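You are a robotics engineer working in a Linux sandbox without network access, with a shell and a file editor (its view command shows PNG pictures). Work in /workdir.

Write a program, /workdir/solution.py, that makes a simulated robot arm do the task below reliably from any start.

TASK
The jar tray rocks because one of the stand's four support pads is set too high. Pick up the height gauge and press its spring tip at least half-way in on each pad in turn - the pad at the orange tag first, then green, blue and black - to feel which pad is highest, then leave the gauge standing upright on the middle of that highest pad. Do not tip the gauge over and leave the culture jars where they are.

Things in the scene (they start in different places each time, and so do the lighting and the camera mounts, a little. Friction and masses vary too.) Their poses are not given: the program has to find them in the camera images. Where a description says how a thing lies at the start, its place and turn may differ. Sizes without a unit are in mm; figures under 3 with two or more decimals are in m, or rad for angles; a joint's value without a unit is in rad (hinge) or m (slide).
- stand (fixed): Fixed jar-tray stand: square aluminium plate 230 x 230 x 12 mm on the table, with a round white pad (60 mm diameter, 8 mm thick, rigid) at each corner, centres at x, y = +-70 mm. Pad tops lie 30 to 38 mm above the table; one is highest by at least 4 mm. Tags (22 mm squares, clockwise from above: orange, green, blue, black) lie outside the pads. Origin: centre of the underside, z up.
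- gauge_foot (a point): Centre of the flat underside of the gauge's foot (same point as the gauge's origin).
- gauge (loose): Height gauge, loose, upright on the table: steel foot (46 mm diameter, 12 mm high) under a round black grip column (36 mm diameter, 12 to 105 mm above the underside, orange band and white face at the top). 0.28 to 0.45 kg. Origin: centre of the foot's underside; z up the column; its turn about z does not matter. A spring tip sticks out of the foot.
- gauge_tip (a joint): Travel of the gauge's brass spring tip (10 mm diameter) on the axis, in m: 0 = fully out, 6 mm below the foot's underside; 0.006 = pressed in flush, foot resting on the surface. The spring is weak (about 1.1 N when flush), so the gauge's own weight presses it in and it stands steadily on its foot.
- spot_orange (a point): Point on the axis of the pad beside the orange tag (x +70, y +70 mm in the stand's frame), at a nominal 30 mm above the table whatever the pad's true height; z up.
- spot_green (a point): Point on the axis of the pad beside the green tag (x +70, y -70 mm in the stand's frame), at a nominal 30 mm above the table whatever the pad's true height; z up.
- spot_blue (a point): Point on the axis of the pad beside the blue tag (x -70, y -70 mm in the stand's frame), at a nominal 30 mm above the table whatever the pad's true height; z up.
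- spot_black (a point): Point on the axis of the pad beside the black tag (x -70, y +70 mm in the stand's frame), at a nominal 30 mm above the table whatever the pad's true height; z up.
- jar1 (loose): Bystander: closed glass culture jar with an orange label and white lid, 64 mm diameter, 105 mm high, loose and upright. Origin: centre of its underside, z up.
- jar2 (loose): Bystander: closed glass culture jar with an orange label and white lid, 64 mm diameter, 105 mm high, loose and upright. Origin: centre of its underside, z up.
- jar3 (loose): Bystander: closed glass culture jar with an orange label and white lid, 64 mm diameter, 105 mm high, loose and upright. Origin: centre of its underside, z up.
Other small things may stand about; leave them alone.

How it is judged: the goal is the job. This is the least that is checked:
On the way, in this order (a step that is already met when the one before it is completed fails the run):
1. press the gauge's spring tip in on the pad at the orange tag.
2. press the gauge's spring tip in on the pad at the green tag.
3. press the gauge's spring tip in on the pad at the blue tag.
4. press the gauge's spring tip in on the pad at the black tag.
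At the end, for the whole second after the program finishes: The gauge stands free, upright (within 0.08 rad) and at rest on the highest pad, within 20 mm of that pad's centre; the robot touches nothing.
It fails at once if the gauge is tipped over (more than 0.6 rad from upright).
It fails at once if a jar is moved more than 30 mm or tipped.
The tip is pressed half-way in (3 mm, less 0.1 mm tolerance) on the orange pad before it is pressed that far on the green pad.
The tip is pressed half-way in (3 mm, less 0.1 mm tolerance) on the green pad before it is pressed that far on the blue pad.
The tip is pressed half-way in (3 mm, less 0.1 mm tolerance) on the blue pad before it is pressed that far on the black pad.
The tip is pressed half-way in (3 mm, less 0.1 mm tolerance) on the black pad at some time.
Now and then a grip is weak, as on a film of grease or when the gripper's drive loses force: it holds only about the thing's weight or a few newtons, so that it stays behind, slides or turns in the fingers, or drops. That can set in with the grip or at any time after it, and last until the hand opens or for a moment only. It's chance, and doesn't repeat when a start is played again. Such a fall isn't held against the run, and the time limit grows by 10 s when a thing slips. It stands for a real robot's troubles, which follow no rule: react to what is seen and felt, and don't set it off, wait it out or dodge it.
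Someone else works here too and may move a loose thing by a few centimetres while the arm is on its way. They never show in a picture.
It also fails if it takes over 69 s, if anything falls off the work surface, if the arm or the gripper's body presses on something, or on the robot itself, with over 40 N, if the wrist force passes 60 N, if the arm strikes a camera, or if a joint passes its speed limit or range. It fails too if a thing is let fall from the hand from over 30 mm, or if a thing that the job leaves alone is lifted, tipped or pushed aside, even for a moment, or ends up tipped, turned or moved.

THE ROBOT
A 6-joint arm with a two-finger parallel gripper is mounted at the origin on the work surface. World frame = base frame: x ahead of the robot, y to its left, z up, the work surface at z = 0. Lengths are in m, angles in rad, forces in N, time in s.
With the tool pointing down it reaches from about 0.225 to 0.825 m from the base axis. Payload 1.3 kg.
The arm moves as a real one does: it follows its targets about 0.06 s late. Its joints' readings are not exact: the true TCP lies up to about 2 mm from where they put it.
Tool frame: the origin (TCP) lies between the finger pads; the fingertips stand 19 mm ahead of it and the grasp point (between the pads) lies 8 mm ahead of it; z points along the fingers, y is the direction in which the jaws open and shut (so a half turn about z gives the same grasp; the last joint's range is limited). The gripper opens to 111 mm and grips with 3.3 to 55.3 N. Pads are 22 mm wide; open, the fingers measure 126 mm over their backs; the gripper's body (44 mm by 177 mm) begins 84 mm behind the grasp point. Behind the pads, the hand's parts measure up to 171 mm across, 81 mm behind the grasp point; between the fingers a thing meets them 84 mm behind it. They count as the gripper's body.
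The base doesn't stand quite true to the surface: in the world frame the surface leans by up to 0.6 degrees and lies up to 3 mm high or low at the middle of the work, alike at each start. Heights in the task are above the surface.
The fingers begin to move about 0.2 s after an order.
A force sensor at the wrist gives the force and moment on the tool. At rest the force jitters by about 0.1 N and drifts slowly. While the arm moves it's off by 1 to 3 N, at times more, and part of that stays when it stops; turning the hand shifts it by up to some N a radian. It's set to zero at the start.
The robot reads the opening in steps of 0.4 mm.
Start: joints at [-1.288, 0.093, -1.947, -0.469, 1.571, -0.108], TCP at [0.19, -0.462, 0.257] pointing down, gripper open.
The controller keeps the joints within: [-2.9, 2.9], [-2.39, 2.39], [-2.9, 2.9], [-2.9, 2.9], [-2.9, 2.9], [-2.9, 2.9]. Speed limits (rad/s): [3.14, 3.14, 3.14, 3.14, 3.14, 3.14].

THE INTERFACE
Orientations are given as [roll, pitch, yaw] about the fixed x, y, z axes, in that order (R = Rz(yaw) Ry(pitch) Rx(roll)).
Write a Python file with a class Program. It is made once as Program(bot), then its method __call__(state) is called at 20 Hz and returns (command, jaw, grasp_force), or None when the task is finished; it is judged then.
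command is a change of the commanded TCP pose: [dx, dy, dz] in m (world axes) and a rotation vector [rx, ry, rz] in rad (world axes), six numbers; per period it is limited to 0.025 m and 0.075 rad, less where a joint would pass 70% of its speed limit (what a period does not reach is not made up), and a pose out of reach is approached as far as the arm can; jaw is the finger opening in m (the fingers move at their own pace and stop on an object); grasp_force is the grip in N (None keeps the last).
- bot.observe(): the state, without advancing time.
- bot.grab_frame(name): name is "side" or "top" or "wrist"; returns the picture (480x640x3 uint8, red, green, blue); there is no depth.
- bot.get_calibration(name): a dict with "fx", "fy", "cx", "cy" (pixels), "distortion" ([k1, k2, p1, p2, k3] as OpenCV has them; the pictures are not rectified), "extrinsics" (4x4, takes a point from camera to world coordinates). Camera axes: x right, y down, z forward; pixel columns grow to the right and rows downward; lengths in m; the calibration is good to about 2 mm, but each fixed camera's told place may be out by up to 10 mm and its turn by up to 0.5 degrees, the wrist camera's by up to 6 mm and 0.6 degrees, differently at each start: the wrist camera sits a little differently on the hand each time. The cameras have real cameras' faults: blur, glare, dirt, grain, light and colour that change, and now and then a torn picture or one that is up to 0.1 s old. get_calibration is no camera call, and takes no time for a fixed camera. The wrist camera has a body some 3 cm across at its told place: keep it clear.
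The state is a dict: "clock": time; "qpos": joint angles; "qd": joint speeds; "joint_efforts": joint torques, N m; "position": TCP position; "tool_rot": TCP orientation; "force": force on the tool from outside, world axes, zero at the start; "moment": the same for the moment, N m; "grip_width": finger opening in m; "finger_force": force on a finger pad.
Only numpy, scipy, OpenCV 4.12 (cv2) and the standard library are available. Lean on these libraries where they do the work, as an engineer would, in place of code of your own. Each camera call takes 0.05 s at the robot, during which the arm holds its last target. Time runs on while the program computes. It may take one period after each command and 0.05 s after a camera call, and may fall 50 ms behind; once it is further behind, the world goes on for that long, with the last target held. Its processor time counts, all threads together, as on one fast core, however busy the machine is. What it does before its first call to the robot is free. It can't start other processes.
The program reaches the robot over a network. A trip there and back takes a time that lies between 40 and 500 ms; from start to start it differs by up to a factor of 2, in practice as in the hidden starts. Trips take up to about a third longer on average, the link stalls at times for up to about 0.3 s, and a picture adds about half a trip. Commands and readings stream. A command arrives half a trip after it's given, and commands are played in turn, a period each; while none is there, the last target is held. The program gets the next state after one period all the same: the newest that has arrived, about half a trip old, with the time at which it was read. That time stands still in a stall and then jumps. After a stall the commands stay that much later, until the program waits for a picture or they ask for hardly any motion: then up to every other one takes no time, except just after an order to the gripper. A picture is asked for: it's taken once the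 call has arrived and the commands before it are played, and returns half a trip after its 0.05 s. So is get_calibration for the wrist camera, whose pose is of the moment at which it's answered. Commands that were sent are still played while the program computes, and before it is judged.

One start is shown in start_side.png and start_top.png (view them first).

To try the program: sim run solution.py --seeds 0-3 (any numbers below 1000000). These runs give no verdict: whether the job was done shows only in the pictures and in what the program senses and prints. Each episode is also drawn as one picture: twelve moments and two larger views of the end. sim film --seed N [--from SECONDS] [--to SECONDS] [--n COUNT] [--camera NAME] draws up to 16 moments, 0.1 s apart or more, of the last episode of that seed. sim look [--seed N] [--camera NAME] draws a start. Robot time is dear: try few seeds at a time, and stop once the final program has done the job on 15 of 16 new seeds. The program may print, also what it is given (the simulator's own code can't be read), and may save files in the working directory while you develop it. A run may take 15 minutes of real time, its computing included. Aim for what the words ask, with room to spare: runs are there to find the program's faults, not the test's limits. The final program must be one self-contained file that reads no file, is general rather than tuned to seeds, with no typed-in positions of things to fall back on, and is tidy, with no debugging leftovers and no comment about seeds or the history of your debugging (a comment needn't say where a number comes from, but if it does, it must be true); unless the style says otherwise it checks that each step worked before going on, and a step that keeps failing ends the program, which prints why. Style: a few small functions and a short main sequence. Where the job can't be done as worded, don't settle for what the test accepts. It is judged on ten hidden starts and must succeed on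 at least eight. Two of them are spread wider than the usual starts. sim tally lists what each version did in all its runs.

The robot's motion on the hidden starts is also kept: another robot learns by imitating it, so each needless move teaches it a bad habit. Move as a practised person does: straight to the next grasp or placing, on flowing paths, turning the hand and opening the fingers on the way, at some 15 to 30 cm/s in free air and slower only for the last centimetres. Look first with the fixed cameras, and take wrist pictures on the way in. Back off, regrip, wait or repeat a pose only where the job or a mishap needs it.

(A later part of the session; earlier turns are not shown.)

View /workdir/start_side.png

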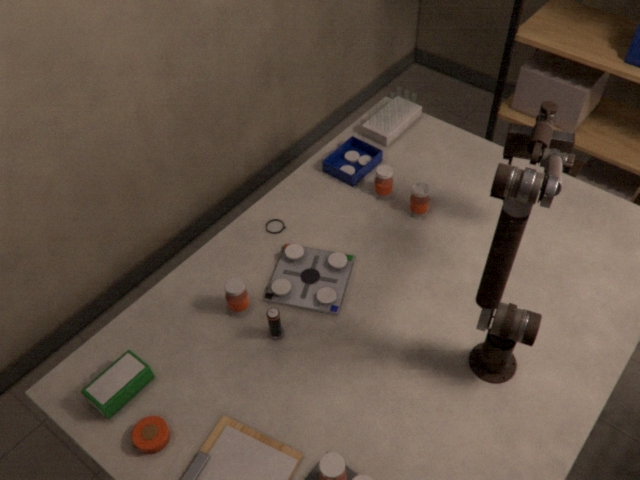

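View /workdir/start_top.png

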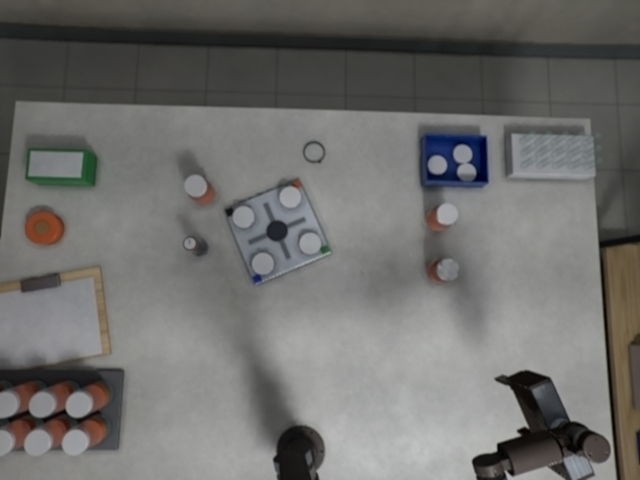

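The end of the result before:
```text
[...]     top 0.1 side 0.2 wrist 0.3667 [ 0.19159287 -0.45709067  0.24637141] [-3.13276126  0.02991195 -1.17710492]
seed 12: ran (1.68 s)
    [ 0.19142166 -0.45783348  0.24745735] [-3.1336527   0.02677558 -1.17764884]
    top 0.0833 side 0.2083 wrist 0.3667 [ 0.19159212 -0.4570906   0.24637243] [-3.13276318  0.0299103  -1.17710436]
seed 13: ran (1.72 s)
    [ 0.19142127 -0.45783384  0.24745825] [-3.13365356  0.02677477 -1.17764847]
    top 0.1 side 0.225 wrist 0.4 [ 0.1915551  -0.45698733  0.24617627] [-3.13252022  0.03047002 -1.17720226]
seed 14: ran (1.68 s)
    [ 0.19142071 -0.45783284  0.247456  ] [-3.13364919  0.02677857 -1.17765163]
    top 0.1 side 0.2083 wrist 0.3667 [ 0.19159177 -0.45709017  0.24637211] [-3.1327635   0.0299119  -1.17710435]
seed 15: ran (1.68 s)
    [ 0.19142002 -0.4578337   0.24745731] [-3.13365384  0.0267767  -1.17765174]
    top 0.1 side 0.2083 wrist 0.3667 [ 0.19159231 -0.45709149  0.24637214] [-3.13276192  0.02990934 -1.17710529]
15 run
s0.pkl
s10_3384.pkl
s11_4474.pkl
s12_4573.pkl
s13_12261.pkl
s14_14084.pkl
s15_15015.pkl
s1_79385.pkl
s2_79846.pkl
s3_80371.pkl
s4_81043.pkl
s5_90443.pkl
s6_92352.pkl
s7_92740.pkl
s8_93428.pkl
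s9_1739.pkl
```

```bash
cd /workdir; cat > common.py <<'E'
import numpy as np, cv2, pickle, glob, re
def load():
    fs=sorted(glob.glob('data/s*.pkl'),key=lambda f:int(re.findall(r'\d+',f)[0]))
    return [pickle.load(open(f,'rb')) for f in fs]
def proj(cal,P):
    T=np.linalg.inv(cal['extrinsics']); P=np.asarray(P,float); c=P@T[:3,:3].T+T[:3,3]
    x=c[...,:2]/c[...,2:]; r=(x*x).sum(-1,keepdims=True); k=cal['distortion']
    return x*(1+k[0]*r+k[1]*r*r)*[cal['fx'],cal['fy']]+[cal['cx'],cal['cy']]
def rect(im,cal,z,x0=.2,x1=.9,y0=-.55,y1=.55,res=.002):
    X,Y=np.meshgrid(np.arange(x1,x0,-res),np.arange(y1,y0,-res),indexing='ij')
    uv=proj(cal,np.stack([X,Y,0*X+z],-1)).astype(np.float32)
    return cv2.remap(im,uv[...,0],uv[...,1],cv2.INTER_CUBIC)
def grid(ims,n):
    ims=list(ims)
    while len(ims)%n: ims.append(0*ims[0])
    return np.vstack([np.hstack(ims[i:i+n]) for i in range(0,len(ims),n)])
E
python3 -c "
from common import *
D=load()
def nb(i): return np.clip(i*(170/np.median(i,(0,1))),0,255).astype(np.uint8)
cv2.imwrite('m.png',grid([nb(rect(*d['top'],.03))[...,::-1] for d in D],4))
cv2.imwrite('m2.png',grid([nb(d['side'][0][130:420,100:500])[...,::-1] for d in D],4))
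"
```

View /workdir/m.png

View /workdir/m2.png

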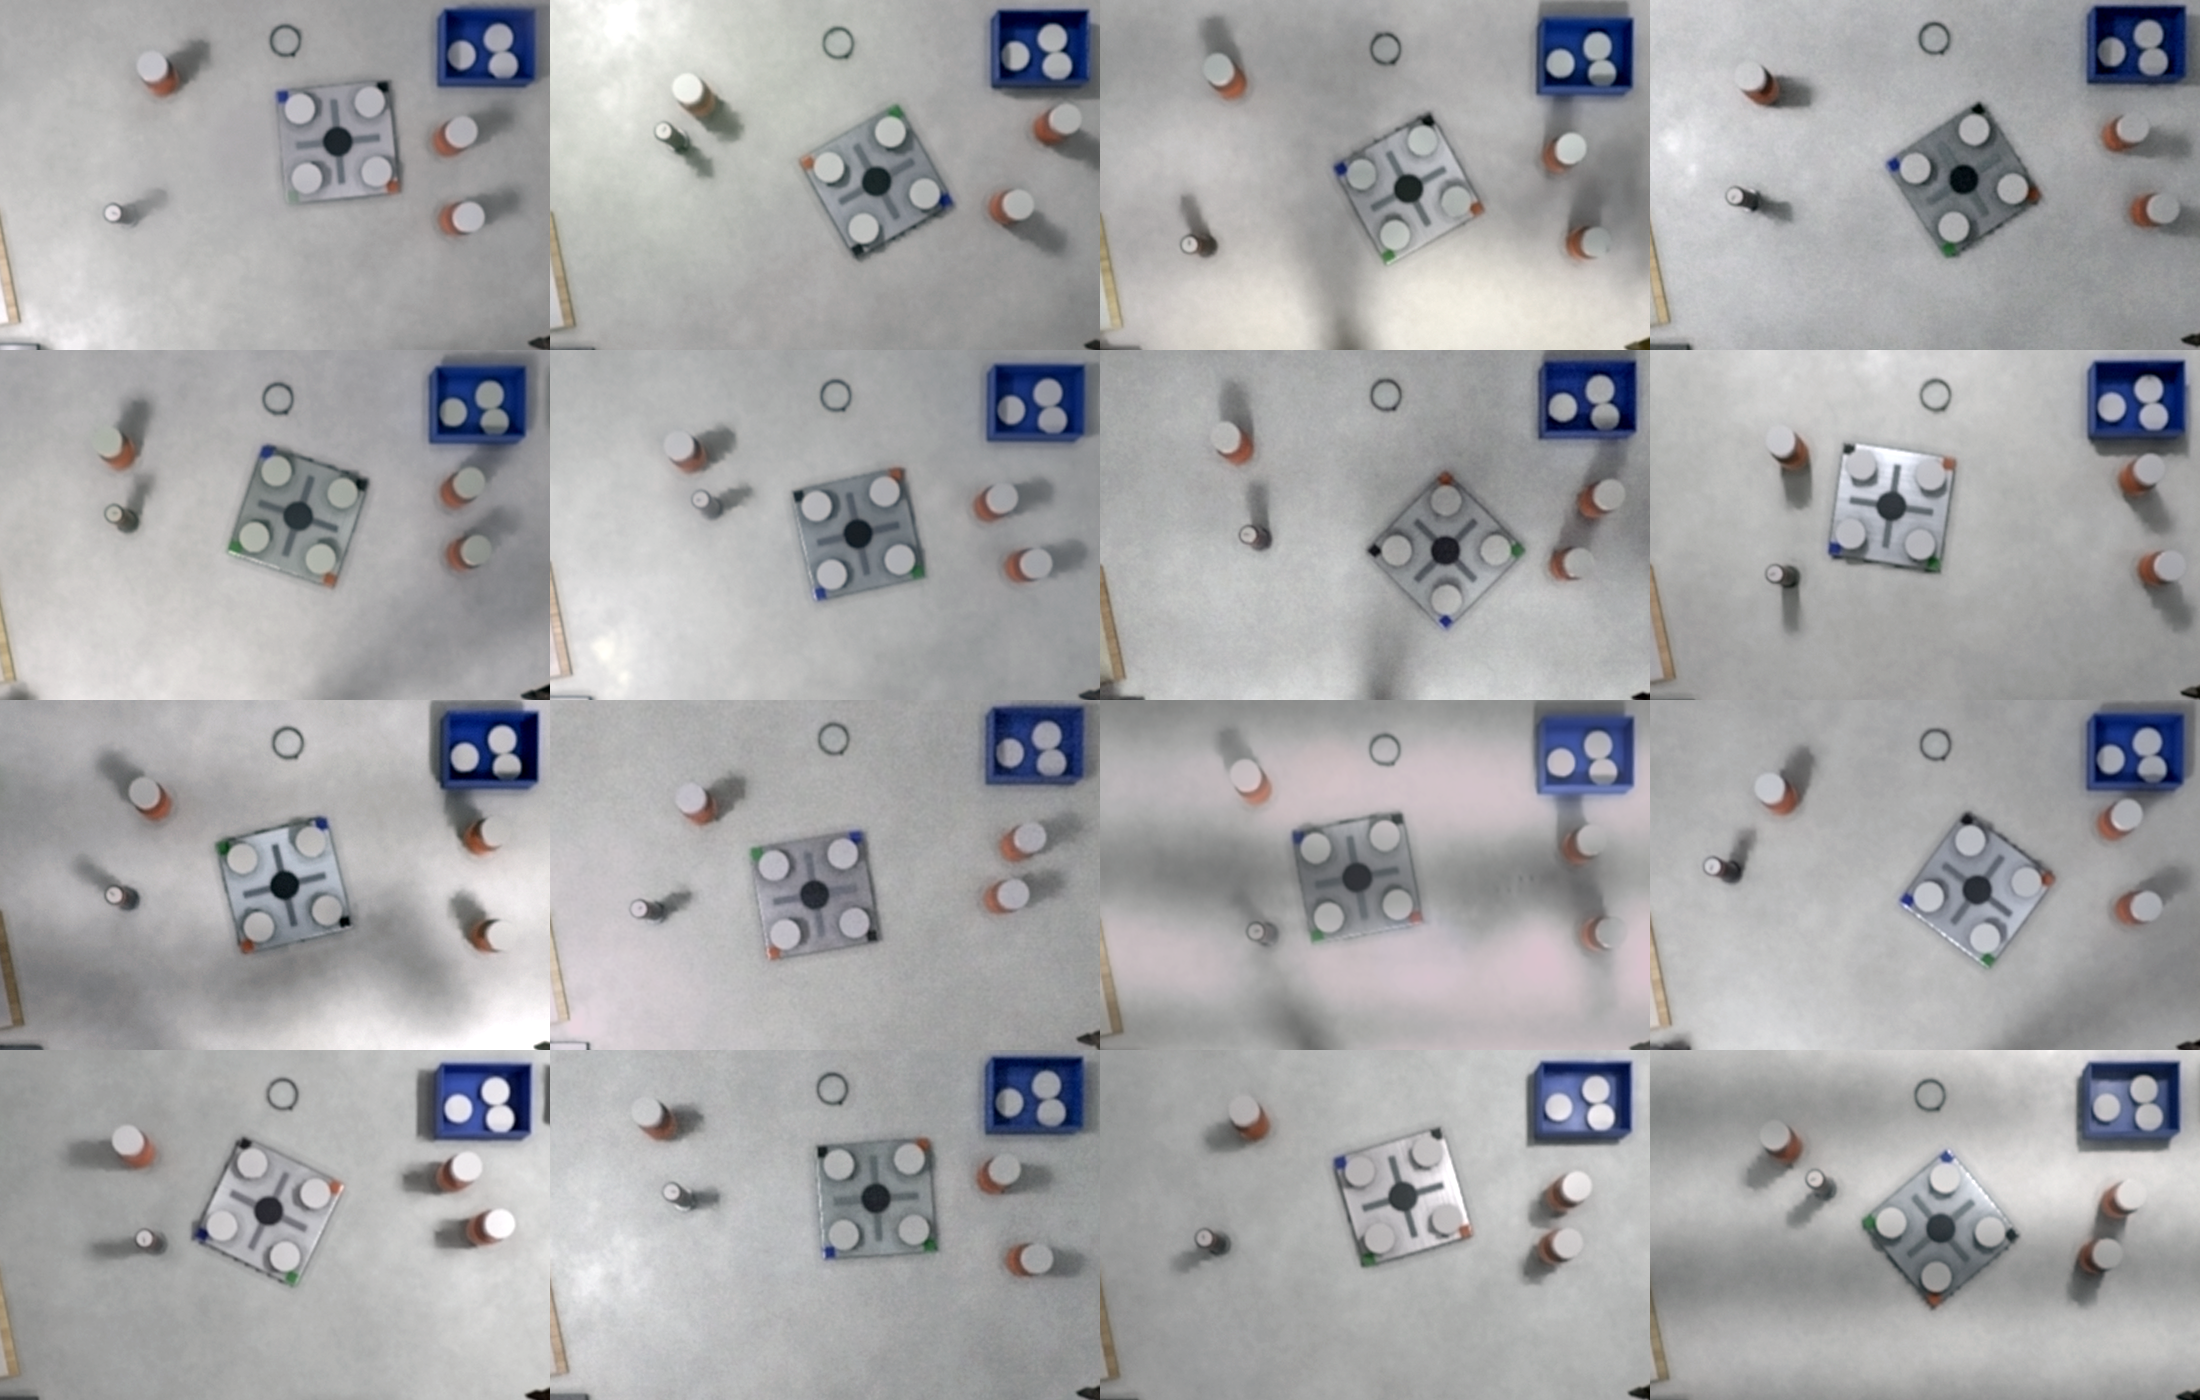

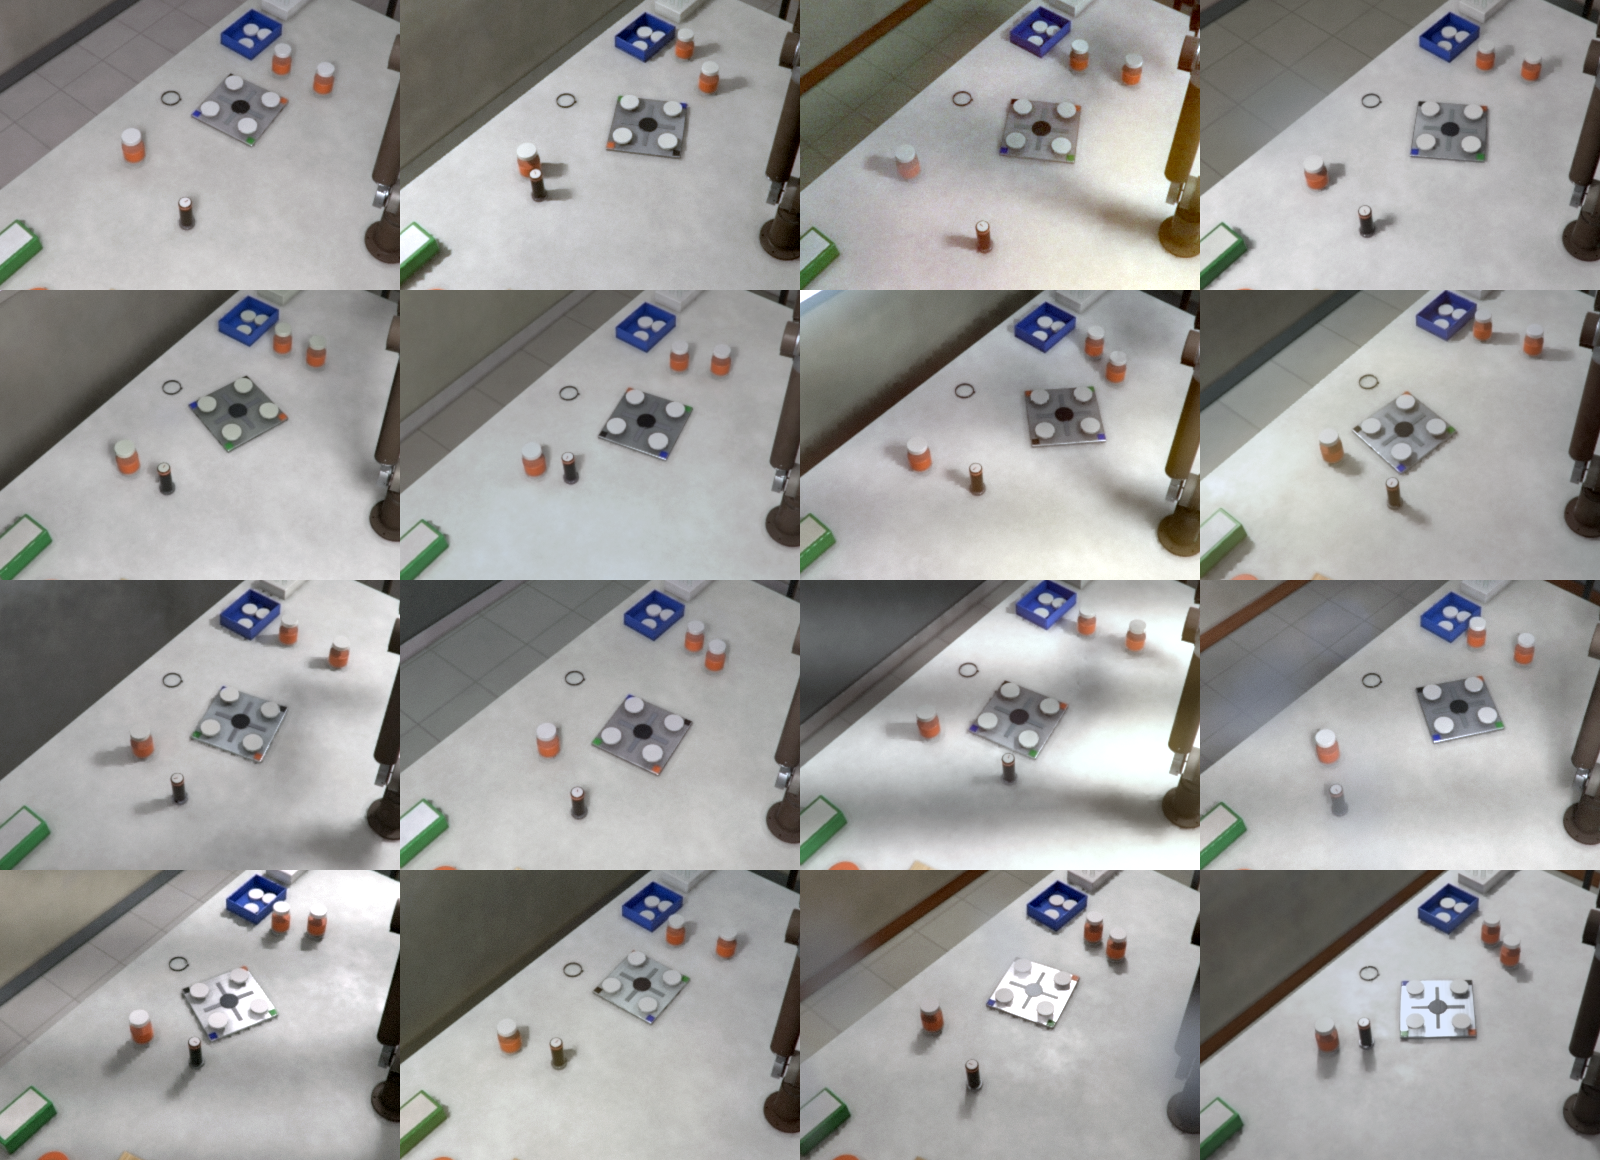

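```bash
cd /workdir; python3 -c "
from common import *
from scipy.spatial.transform import Rotation as R
np.set_printoptions(precision=4,suppress=True)
D=load()
for d in D:
    T=np.eye(4);T[:3,:3]=R.from_euler('xyz',d['st']['tool_rot']).as_matrix();T[:3,3]=d['st']['position']
    H=np.linalg.inv(T)@d['wrist'][1]['extrinsics']
    print(H[:3,3],R.from_matrix(H[:3,:3]).as_euler('xyz',degrees=True),d['wrist'][1]['fx'],d['wrist'][1]['cx'],d['top'][1]['extrinsics'][:3,3],d['side'][1]['extrinsics'][:3,3])
cv2.imwrite('m.png',grid([d['wrist'][0][230:,:,::-1] for d in D],3))
def nb(i): return np.clip(i*(170/np.median(i,(0,1))),0,255).astype(np.uint8)
cv2.imwrite('m2.png',grid([nb(rect(*D[k][c],.012,.35,.75,-.25,.4,.0007))[...,::-1] for k in (3,7) for c in ('top','side')],2))
"
```

View /workdir/m.png

View /workdir/m2.png

```text
[ 0.0643  0.0156 -0.144 ] [-13.5498  -0.0733  89.9399] 489.59 316.41 [ 0.3918 -0.0283  1.1827] [-0.2028  0.9181  1.4288]
[ 0.0645  0.0159 -0.146 ] [-13.2869   0.0003  89.9627] 489.59 316.41 [ 0.3966 -0.0177  1.2105] [-0.2234  0.9458  1.4312]
[ 0.0645  0.0159 -0.1456] [-13.3378  -0.0089  89.9635] 489.59 316.41 [ 0.3711 -0.0299  1.2021] [-0.1879  0.9036  1.4585]
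[ 0.0645  0.0159 -0.1456] [-13.3377  -0.0088  89.9635] 489.59 316.41 [ 0.3841 -0.0011  1.2103] [-0.206   0.9385  1.4661]
[ 0.0645  0.0159 -0.1456] [-13.3377  -0.0089  89.9635] 489.59 316.41 [ 0.3692 -0.0162  1.2004] [-0.2032  0.9321  1.4437]
[ 0.0644  0.0159 -0.1452] [-13.3895  -0.0194  89.9645] 489.59 316.41 [ 0.3813 -0.0057  1.191 ] [-0.2225  0.9284  1.4512]
[ 0.0645  0.0159 -0.1456] [-13.3377  -0.0088  89.9635] 489.59 316.41 [ 0.4066 -0.0307  1.1965] [-0.2044  0.9225  1.4452]
[ 0.0645  0.0159 -0.1456] [-13.3378  -0.009   89.9634] 489.59 316.41 [ 0.3651 -0.0278  1.1855] [-0.2224  0.9162  1.4516]
[ 0.0645  0.0159 -0.1459] [-13.2999  -0.0004  89.9622] 489.59 316.41 [ 0.4031 -0.011   1.1999] [-0.1896  0.9177  1.4703]
[ 0.0645  0.0159 -0.1456] [-13.3377  -0.0088  89.9635] 489.59 316.41 [ 0.3841 -0.016   1.2072] [-0.1906  0.936   1.4502]
[ 0.0645  0.0159 -0.146 ] [-13.2868   0.0003  89.9628] 489.59 316.41 [ 0.376  -0.0257  1.2127] [-0.195   0.9158  1.4758]
[ 0.0645  0.0159 -0.1456] [-13.3377  -0.0089  89.9635] 489.59 316.41 [ 0.4083 -0.0296  1.2118] [-0.1864  0.9405  1.4705]
[ 0.0645  0.0159 -0.146 ] [-13.2869   0.0002  89.9628] 489.59 316.41 [ 0.3888 -0.0104  1.1941] [-0.2215  0.9394  1.4642]
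[ 0.0645  0.0159 -0.1456] [-13.3378  -0.0088  89.9635] 489.59 316.41 [ 0.4054 -0.0189  1.2106] [-0.2165  0.9248  1.463 ]
[ 0.0645  0.0159 -0.146 ] [-13.2869   0.0002  89.9628] 489.59 316.41 [ 0.3808 -0.014   1.2088] [-0.2085  0.932   1.4598]
[ 0.0645  0.0159 -0.146 ] [-13.2868   0.0001  89.9628] 489.59 316.41 [ 0.4018 -0.0144  1.2002] [-0.2123  0.9152  1.4473]
```

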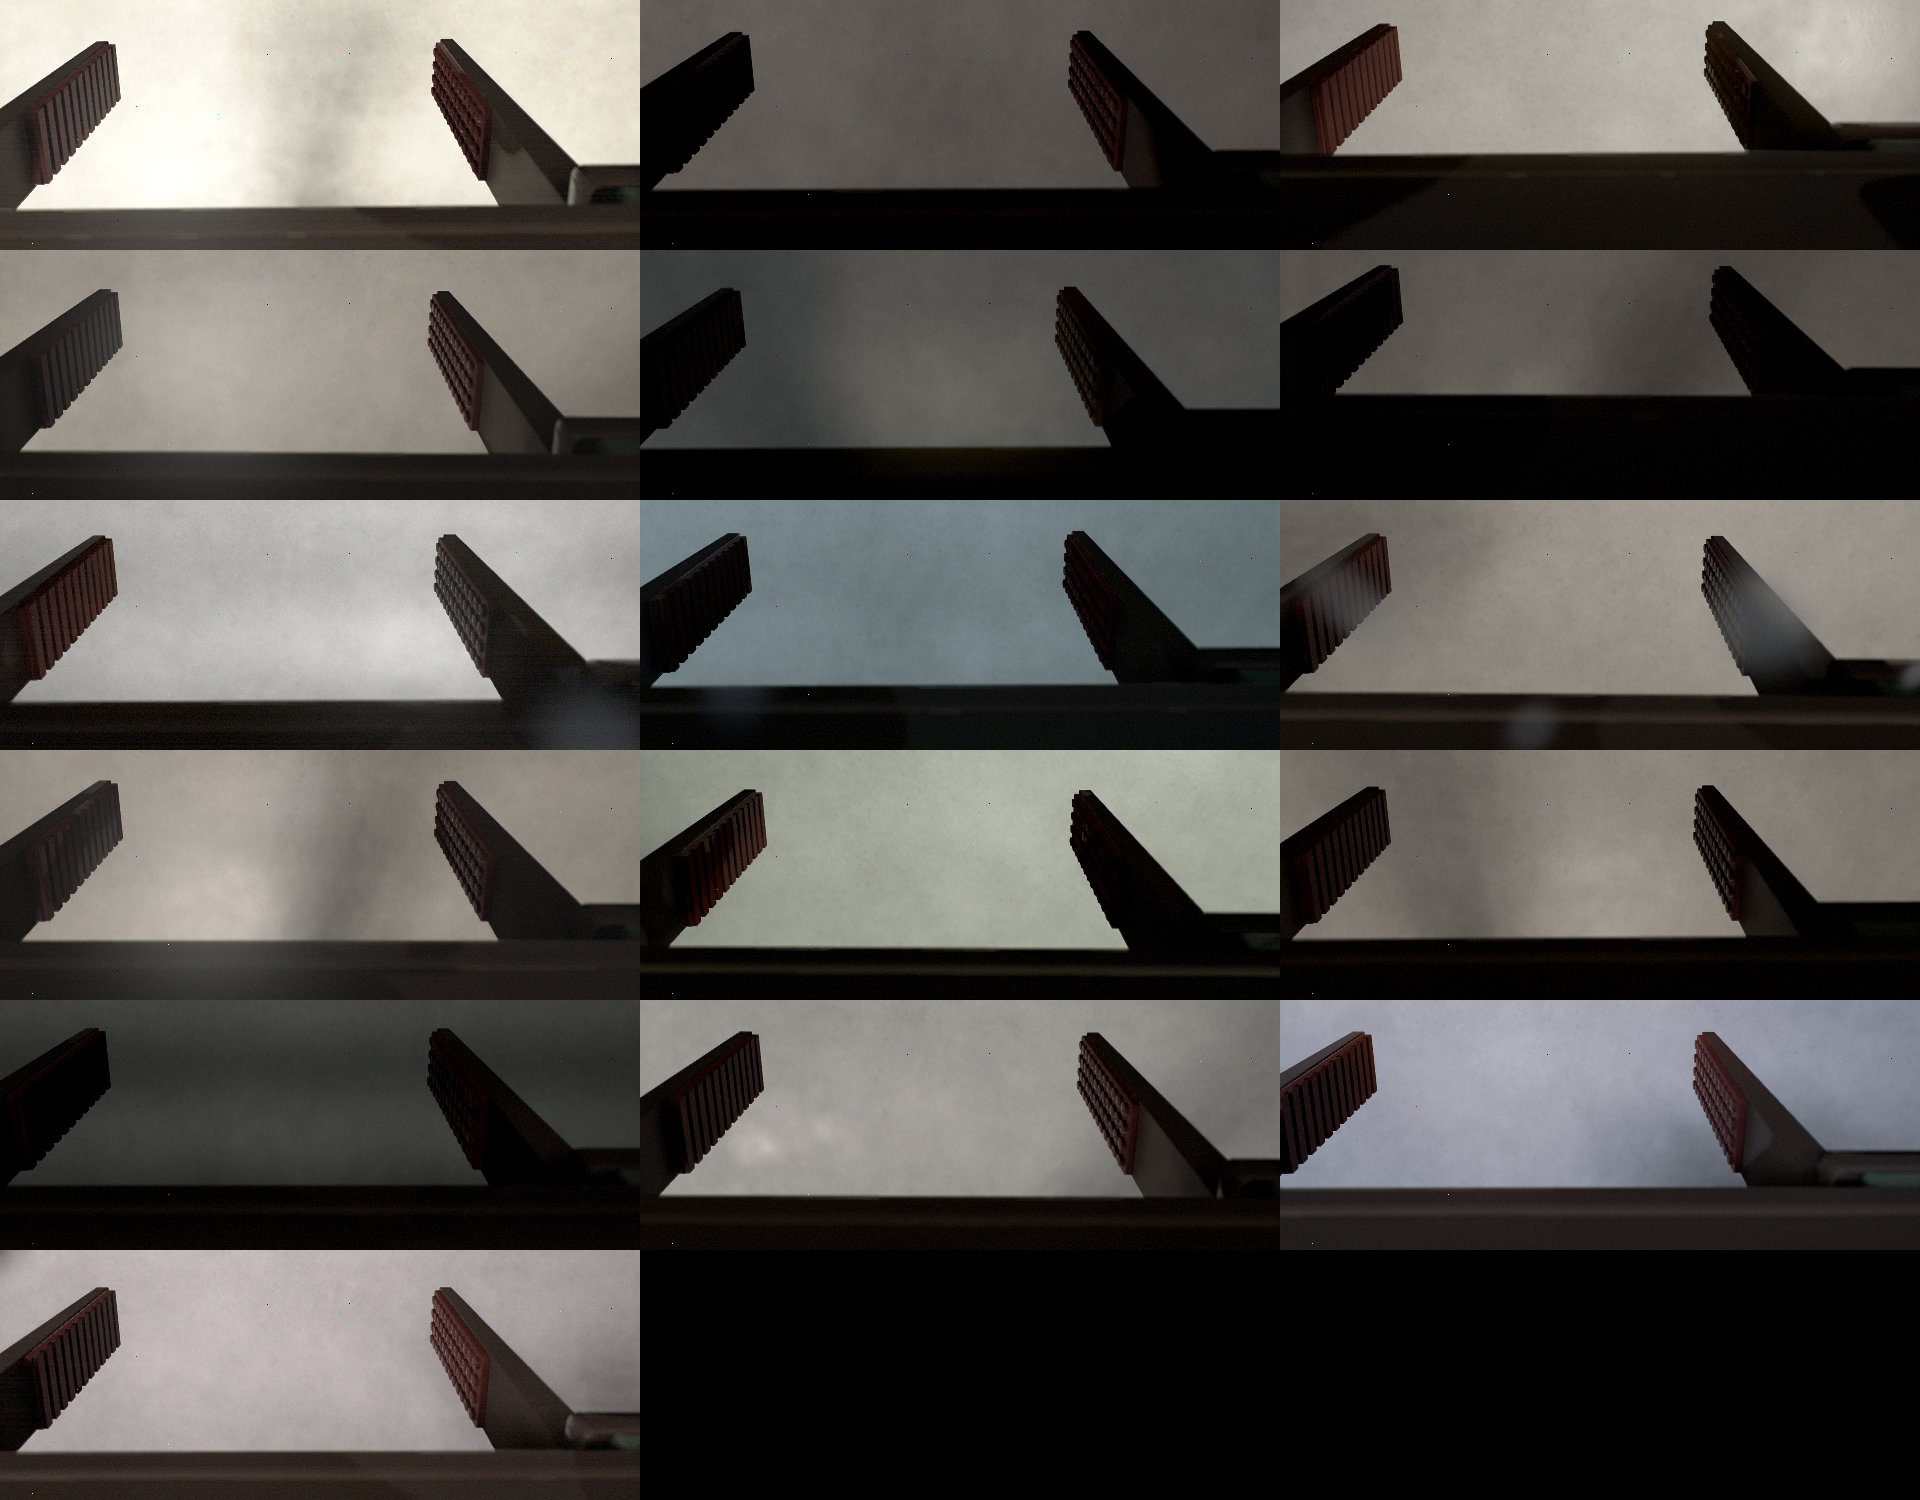

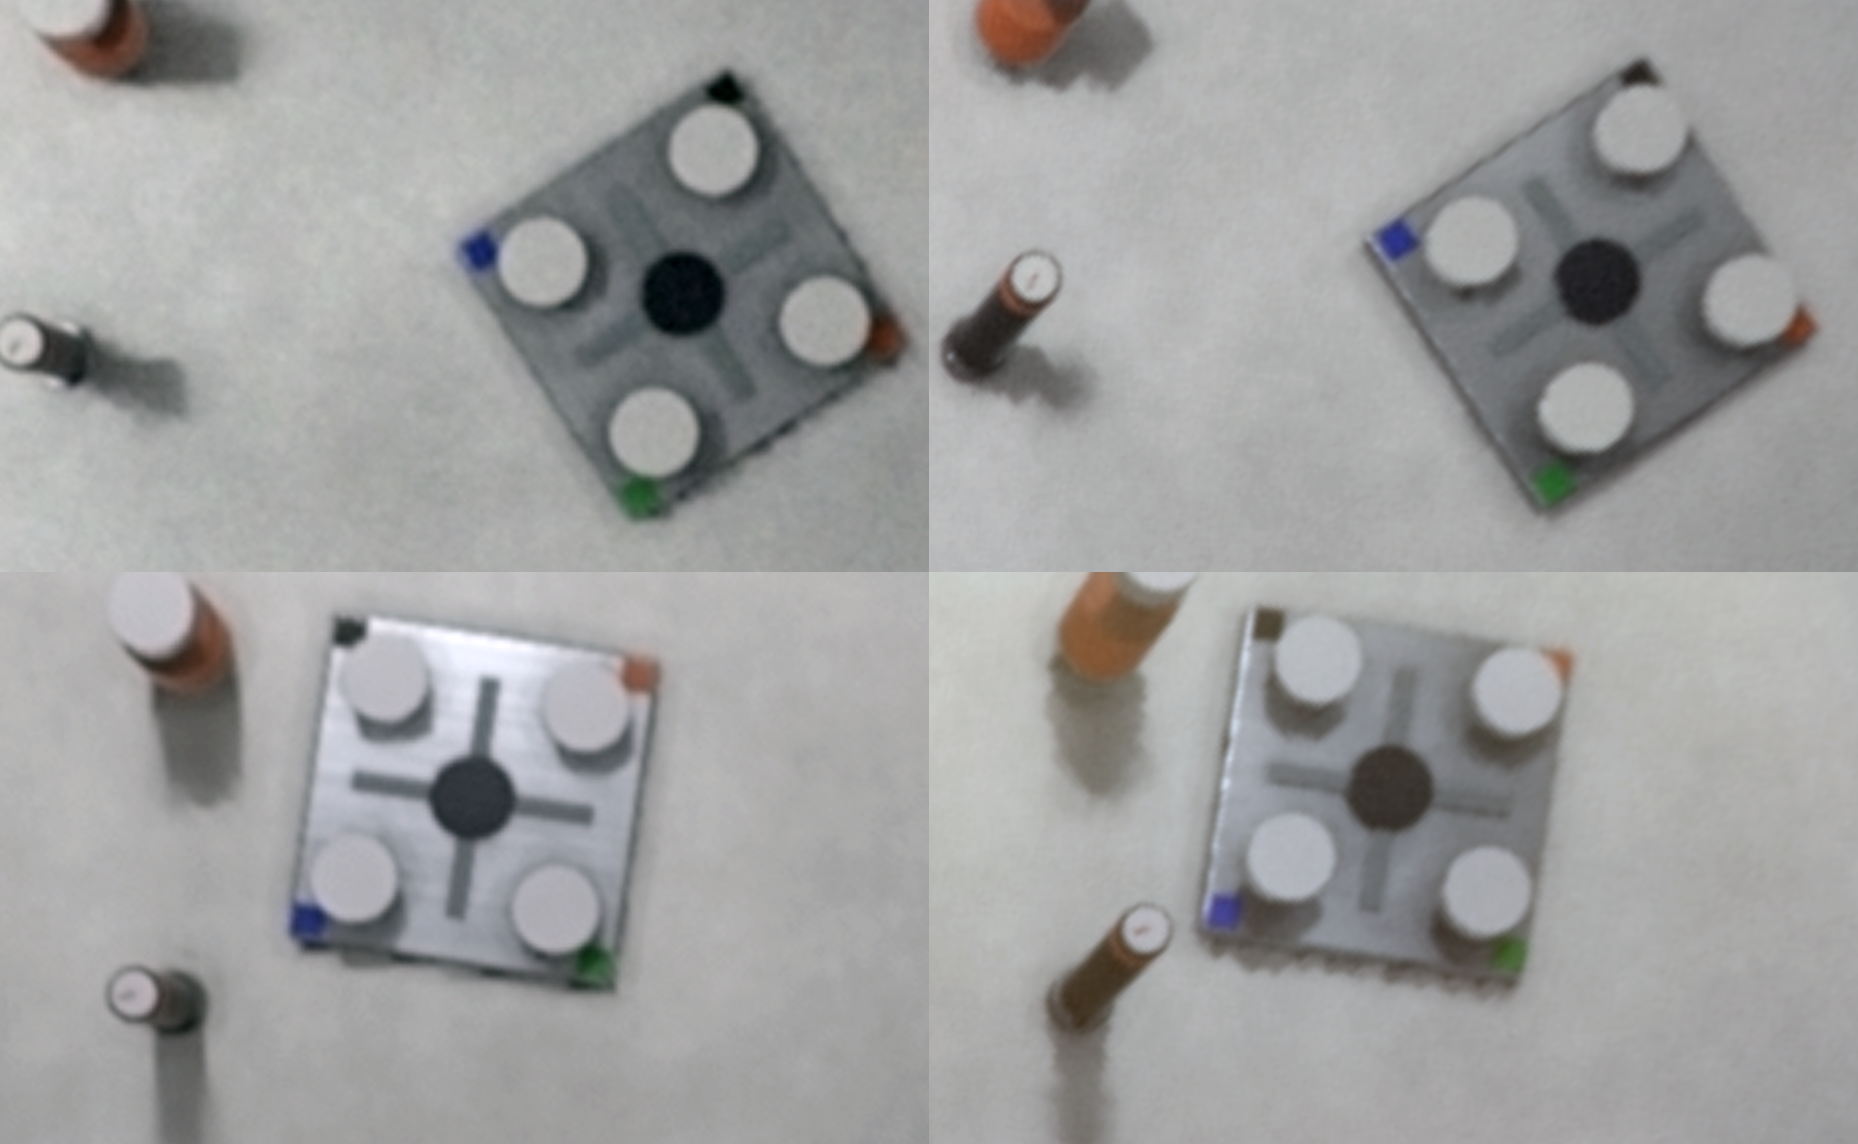

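```bash
cd /workdir; cat > vis.py <<'E'
import cv2
import numpy as np
from scipy import ndimage, optimize
from scipy.spatial.transform import Rotation

CORNERS = np.array([[1, 1], [1, -1], [-1, -1], [-1, 1]])
PLATE_TOP, PAD_TOP, GAUGE_TOP = 0.012, 0.034, 0.105
CELL = 0.003
GRID = np.stack(np.meshgrid(np.arange(0.2, 0.82, CELL), np.arange(-0.56, 0.56, CELL), indexing="ij"), -1).astype(np.float32)

def at(xy, z):
    xy = np.asarray(xy, np.float32)
    return np.concatenate([xy, np.full_like(xy[..., :1], z)], -1)

def turn(xy, angle):
    c, s = np.cos(angle), np.sin(angle)
    return xy @ np.array([[c, s], [-s, c]])

def circle(n):
    a = np.arange(n) * 2 * np.pi / n
    return np.c_[np.cos(a), np.sin(a)]

class View:
    def __init__(self, picture, cal, pose=None, blur=0.7):
        self.cal, self.pose = cal, cal["extrinsics"] if pose is None else pose
        self.rgb = np.log(cv2.GaussianBlur(picture.astype(np.float32), (0, 0), blur) + 10)
        self.grey = cv2.cvtColor(self.rgb, cv2.COLOR_RGB2GRAY)
    def pixels(self, points):
        c = self.cal
        p = cv2.transform(np.float32(points).reshape(-1, 1, 3), np.linalg.inv(self.pose)[:3])[:, 0]
        x, y = p[:, 0] / p[:, 2], p[:, 1] / p[:, 2]
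        r2 = x * x + y * y
        k = 1 + r2 * (float(c["distortion"][0]) + r2 * float(c["distortion"][1]))
        shape = np.shape(points)[:-1]
        return (x * k * c["fx"] + c["cx"]).reshape(shape), (y * k * c["fy"] + c["cy"]).reshape(shape)
    def sample(self, image, points):
        u, v = self.pixels(points)
        out = cv2.remap(image, u.reshape(-1, u.shape[-1]), v.reshape(-1, u.shape[-1]), cv2.INTER_LINEAR, borderMode=cv2.BORDER_REPLICATE)
        return out.reshape(u.shape + image.shape[2:])

def ring_mean(plan, inner, outer):
    n = int(outer / CELL) + 1
    r = np.hypot(*np.mgrid[-n:n + 1, -n:n + 1]) * CELL
    kernel = np.float32((r >= inner) & (r <= outer))
    return cv2.filter2D(plan, -1, kernel / kernel.sum())

def peaks(score, count, apart=0.05):
    n = 2 * int(apart / CELL) + 1
    i, j = np.nonzero(score == cv2.dilate(score, np.ones((n, n), np.uint8)))
    best = np.argsort(-score[i, j])[:count]
    return GRID[i[best], j[best]].astype(float), score[i[best], j[best]]

def tag_score(view, centre, angles):
    spots = np.array([centre + turn(CORNERS * 0.102, a) for a in angles])
    rgb = view.sample(view.rgb, at(spots, PLATE_TOP))
    rgb = rgb - view.sample(view.rgb, at(centre + 0.045 * circle(24), PLATE_TOP)).mean(0)
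    r, g, b = np.moveaxis(rgb, -1, 0)
    return np.c_[r[:, 0] - b[:, 0], g[:, 1] - (r + b)[:, 1] / 2, b[:, 2] - r[:, 2], -rgb[:, 3].max(-1) / 2].clip(-.5, .5)

def stand_guess(view):
    plan = view.sample(view.grey, at(GRID, PLATE_TOP))
    hubs, _ = peaks(ring_mean(plan, 0.034, 0.045) - ring_mean(plan, 0, 0.027), 5)
    angles = np.radians(np.arange(0, 360, 2))
    scores = np.array([ndimage.uniform_filter1d(tag_score(view, hub, angles).sum(1),3,mode='wrap') for hub in hubs])
    i, j = np.unravel_index(scores.argmax(), scores.shape)
    return np.r_[hubs[i], angles[j]], scores[i, j], i, _[:2]

def column_score(view):
    away = GRID - view.pose[:2, 3].astype(np.float32)
    across = away[..., ::-1] * np.float32([-1, 1]) / np.linalg.norm(away, axis=-1, keepdims=True)
    left, mid, right = (sum(view.sample(view.grey, at(GRID + d * across, z)) for z in (0.01, 0.035, 0.06)) / 3 for d in (-0.032, 0, 0.032))
    face = view.sample(view.grey, at(GRID, GAUGE_TOP))
    return np.minimum(np.minimum(left, right), face) - mid

def face_score(view):
    plan = view.sample(view.grey, at(GRID, GAUGE_TOP))
    rim = [view.sample(view.grey, at(GRID + 0.017 * d, GAUGE_TOP)) for d in circle(8)]
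    return ring_mean(plan, 0, 0.011) - np.mean(rim,0) - .5*np.std(rim,0)*0
E
cat > t1.py <<'E'
from common import *
from vis import *
import time
np.set_printoptions(precision=3,suppress=True,linewidth=200)
D=load(); ims=[]
for d in D:
    t=time.time()
    top,side=View(*d['top']),View(*d['side'])
    a,b=stand_guess(top),stand_guess(side)
    print(a[0],b[0]-a[0],np.array([a[1],b[1]]),a[2],b[2],a[3],b[3])
    c,f=column_score(side),face_score(top)
    p,s=peaks(c,2); q,u=peaks(f,2)
    k=np.ones((15,15),np.uint8)
    j=cv2.dilate(c,k).clip(0)*f.clip(0); w,z=peaks(j,2)
    print('     ',p[0],s,q[0]-p[0],u,w[0]-p[0],z,round(time.time()-t,2))
    ims.append(np.dstack([c*200,f*400,0*c]).clip(0,255)[::-1,::-1].astype(np.uint8))
cv2.imwrite('m.png',grid(ims,4))
E
python3 t1.py
```

```text
[ 0.62  -0.125  3.246] [-0.018  0.012  0.   ] [1.595 1.481] 0 0 [1.108 0.707] [1.035 0.718]
      [0.443 0.31 ] [1.149 0.81 ] [ 0.375 -0.726] [0.724 0.618] [ 0.297 -0.756] [0.43 0.36] 0.12
[ 0.539 -0.104  0.524] [ 0.006 -0.006  0.   ] [1.92  1.528] 0 0 [1.049 0.869] [0.961 0.758]
      [0.623 0.298] [1.285 0.989] [ 0.195 -0.732] [1.062 0.687] [0.    0.003] [0.454 0.449] 0.09
[ 0.527 -0.068  3.63 ] [0.    0.009 0.035] [1.884 1.636] 0 0 [1.124 0.98 ] [0.945 0.718]
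      [ 0.518 -0.044] [0.944 0.744] [ 0.216 -0.399] [0.672 0.659] [ 0.216 -0.399] [0.492 0.307] 0.09
[ 0.545 -0.077  3.735] [0.009 0.009 0.   ] [1.984 1.692] 0 0 [1.371 0.833] [0.92  0.807]
      [0.503 0.364] [0.962 0.872] [ 0.315 -0.798] [0.708 0.669] [ 0.249 -0.81 ] [0.541 0.402] 0.08
[ 0.572 -0.047  2.827] [ 0.    -0.015  0.   ] [1.862 1.333] 1 1 [1.006 0.775] [0.75  0.734]
      [0.56  0.295] [1.22  0.702] [ 0.174 -0.621] [0.655 0.608] [0.    0.006] [0.346 0.281] 0.09
[ 0.536 -0.065  4.922] [0.003 0.003 0.   ] [1.771 1.605] 0 0 [1.077 0.674] [1.067 0.717]
      [0.581 0.241] [1.2   1.006] [ 0.153 -0.684] [0.605 0.591] [ 0.153 -0.684] [0.409 0.301] 0.08
[ 0.5   -0.143  5.515] [ 0.012  0.003 -0.035] [1.847 1.344] 0 0 [1.053 1.009] [1.029 0.697]
      [ 0.5   -0.122] [1.001 0.816] [ 0.318 -0.303] [0.868 0.716] [ 0.243 -0.327] [0.496 0.391] 0.08
[0.593 0.07  4.573] [0.006 0.009 0.   ] [1.927 1.31 ] 0 0 [0.953 0.941] [0.709 0.573]
      [0.449 0.292] [1.02  0.742] [ 0.369 -0.708] [0.905 0.629] [ 0.291 -0.738] [0.425 0.373] 0.08
[ 0.533 -0.017  1.815] [-0.006 -0.012  0.   ] [1.975 1.427] 0 0 [1.341 1.236] [1.007 0.84 ]
      [0.5   0.295] [1.226 1.007] [ 0.318 -0.72 ] [0.832 0.81 ] [0.003 0.003] [0.493 0.455] 0.09
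[0.512 0.022 1.745] [-0.015  0.021  0.   ] [1.859 1.649] 0 0 [0.934 0.686] [0.935 0.705]
      [0.452 0.367] [1.128 0.909] [ 0.366 -0.795] [0.593 0.545] [ 0.024 -0.021] [0.354 0.34 ] 0.08
[0.548 0.037 3.316] [0.027 0.    0.035] [1.232 1.482] 0 0 [0.686 0.52 ] [0.742 0.741]
      [0.458 0.226] [0.953 0.668] [ 0.279 -0.669] [0.364 0.347] [-0.024 -0.006] [0.223 0.189] 0.08
[ 0.524 -0.104  4.084] [-0.006  0.018  0.   ] [1.897 1.813] 0 0 [0.91  0.748] [0.76  0.523]
      [ 0.632 -0.035] [0.75  0.712] [ 0.108 -0.309] [0.706 0.686] [ 0.105 -0.408] [0.291 0.234] 0.08
[0.581 0.013 4.259] [0.009 0.003 0.   ] [1.865 1.576] 2 2 [1.219 1.114] [0.961 0.844]
      [0.515 0.25 ] [1.639 0.741] [ 0.225 -0.69 ] [0.764 0.649] [ 0.    -0.006] [0.72  0.294] 0.08
[ 0.608 -0.101  4.782] [-0.021 -0.006  0.   ] [1.923 1.363] 0 0 [0.937 0.795] [0.931 0.608]
      [ 0.575 -0.089] [0.824 0.781] [ 0.18  -0.252] [0.539 0.51 ] [ 0.171 -0.351] [0.335 0.237] 0.08
[ 0.611 -0.056  3.421] [ 0.009 -0.354 -1.571] [1.736 0.828] 1 3 [1.255 0.847] [0.999 0.822]
      [0.503 0.322] [1.579 0.971] [ 0.315 -0.735] [0.687 0.663] [ 0.012 -0.003] [0.607 0.423] 0.08
[ 0.545 -0.032  2.269] [ 0.012 -0.009  0.   ] [1.795 1.204] 1 3 [0.828 0.731] [0.795 0.771]
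      [0.635 0.199] [1.422 0.806] [ 0.183 -0.612] [0.762 0.393] [-0.009  0.006] [0.52  0.256] 0.08
```

```bash
cd /workdir; cat >> vis.py <<'E'

def match_gauge(view, xy, base, reach):
    def outline(radius, *heights):
        uv = np.stack(view.pixels(np.vstack([at(xy + radius * circle(24), base + z) for z in heights])), -1)
        return cv2.convexHull(uv)[:, 0]
    parts = [(outline(0.023, 0, 0.012), 110), (outline(0.018, 0.012, GAUGE_TOP), 40), (outline(0.015, GAUGE_TOP), 220)]
    x, y, w, h = cv2.boundingRect(outline(0.034, 0, GAUGE_TOP))
    sketch = np.full((h, w), 180, np.uint8)
    for polygon, shade in parts:
        cv2.fillConvexPoly(sketch, np.int32((polygon - (x, y)) * 16), shade, cv2.LINE_AA, 4)
    sketch = cv2.GaussianBlur(np.float32(sketch), (0, 0), 1.2)
    top = at(xy, base + GAUGE_TOP)
    n = int(reach * view.cal["fx"] / np.linalg.norm(top - view.pose[:3, 3]))
    patch = cv2.getRectSubPix(view.grey, (w + 2 * n, h + 2 * n), (x + (w - 1) / 2, y + (h - 1) / 2))
    _, score, _, where = cv2.minMaxLoc(cv2.matchTemplate(patch, sketch, cv2.TM_CCOEFF_NORMED))
    return back(view, np.ravel(view.pixels(top)) + where - n, top[2]), score

def back(view, uv, z):
    c = view.cal
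    K = np.array([[c["fx"], 0, c["cx"]], [0, c["fy"], c["cy"]], [0, 0, 1]])
    ray = view.pose[:3, :3] @ np.r_[cv2.undistortPoints(np.float64(uv).reshape(1, 1, 2), K, c["distortion"]).ravel(), 1]
    return (view.pose[:3, 3] + ray * (z - view.pose[2, 3]) / ray[2])[:2]

def find_jars(views):
    plans = []
    for view in views:
        r, g, b = cv2.split(view.sample(view.rgb, at(GRID, 0.04)))
        red = r - (g + b) / 2
        plans.append(ring_mean(red - np.median(red), 0, 0.03).clip(0))
    return peaks(np.sqrt(plans[0] * plans[1]), 5, .06)
E
cat > t1.py <<'E'
from common import *
from vis import *
import time
np.set_printoptions(precision=3,suppress=True,linewidth=200)
D=load(); ims=[]
for d in D:
    t=time.time()
    top,side=View(*d['top']),View(*d['side'])
    p,s=peaks(column_score(side),12,.03)
    r=[]
    for i,c in enumerate(p):
        a=match_gauge(side,c,0,.02); b=match_gauge(top,a[0],0,.035)
        r.append((a[1]+b[1],a[1],b[1],i,*a[0],*(b[0]-a[0])))
    r.sort(reverse=True)
    J,js=find_jars((top,side))
    print(np.array(r[0]),np.array(r[1][:3]),js,round(time.time()-t,2))
    im=d['top'][0].copy()
    for j in J[js>.15]: cv2.circle(im,np.int32(proj(d['top'][1],[*j,.105])).tolist(),12,(255,0,0))
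    cv2.circle(im,np.int32(proj(d['top'][1],[*r[0][4:6],.105])).tolist(),12,(0,255,0))
    ims.append(im[120:330,130:530,::-1])
cv2.imwrite('m.png',grid(ims,4))
E
python3 t1.py
```

View /workdir/m.png

```text
[ 1.823  0.949  0.874  0.     0.447  0.309  0.023 -0.007] [1.302 0.635 0.667] [0.361 0.328 0.302 0.082 0.065] 0.08
[ 1.551  0.772  0.779  0.     0.625  0.3   -0.005 -0.   ] [1.324 0.751 0.573] [0.476 0.393 0.227 0.145 0.109] 0.05
[ 1.753  0.881  0.872  3.     0.406  0.357  0.005 -0.01 ] [1.369 0.632 0.737] [0.403 0.352 0.345 0.202 0.162] 0.05
[ 1.728  0.912  0.816  0.     0.505  0.366 -0.005 -0.011] [1.488 0.717 0.771] [0.461 0.442 0.333 0.104 0.089] 0.06
[1.754 0.933 0.821 0.    0.562 0.288 0.    0.011] [1.299 0.621 0.678] [0.401 0.371 0.342 0.137 0.111] 0.06
[ 1.74   0.942  0.798  0.     0.588  0.237  0.003 -0.008] [1.27  0.529 0.741] [0.386 0.367 0.266 0.092 0.069] 0.06
[ 1.718  0.912  0.806  1.     0.538  0.241 -0.01  -0.006] [1.278 0.715 0.563] [0.418 0.366 0.351 0.114 0.112] 0.06
[ 1.769  0.881  0.887  0.     0.451  0.294 -0.005 -0.013] [1.572 0.802 0.769] [0.454 0.436 0.249 0.074 0.072] 0.05
[1.792 0.898 0.894 0.    0.496 0.292 0.008 0.008] [1.584 0.846 0.738] [0.428 0.367 0.341 0.124 0.1  ] 0.05
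[ 1.75   0.938  0.812  0.     0.458  0.364  0.02  -0.018] [1.326 0.598 0.729] [0.337 0.308 0.227 0.081 0.046] 0.05
[ 1.617  0.856  0.762  0.     0.456  0.229 -0.021 -0.006] [1.432 0.801 0.631] [0.275 0.262 0.254 0.097 0.096] 0.05
[ 1.793  0.933  0.86   5.     0.553  0.416  0.006 -0.021] [1.197 0.582 0.616] [0.365 0.356 0.213 0.065 0.052] 0.05
[ 1.721  0.883  0.838  0.     0.517  0.252 -0.003 -0.008] [1.497 0.799 0.698] [0.385 0.381 0.353 0.174 0.112] 0.05
[1.701 0.922 0.779 1.    0.583 0.279 0.022 0.006] [1.419 0.725 0.695] [0.379 0.354 0.307 0.116 0.039] 0.05
[1.764 0.887 0.878 0.    0.507 0.321 0.005 0.   ] [1.551 0.844 0.708] [0.385 0.342 0.323 0.101 0.099] 0.05
[ 1.737  0.896  0.841  0.     0.64   0.198 -0.014  0.007] [1.532 0.82  0.712] [0.315 0.312 0.305 0.102 0.098] 0.05
```

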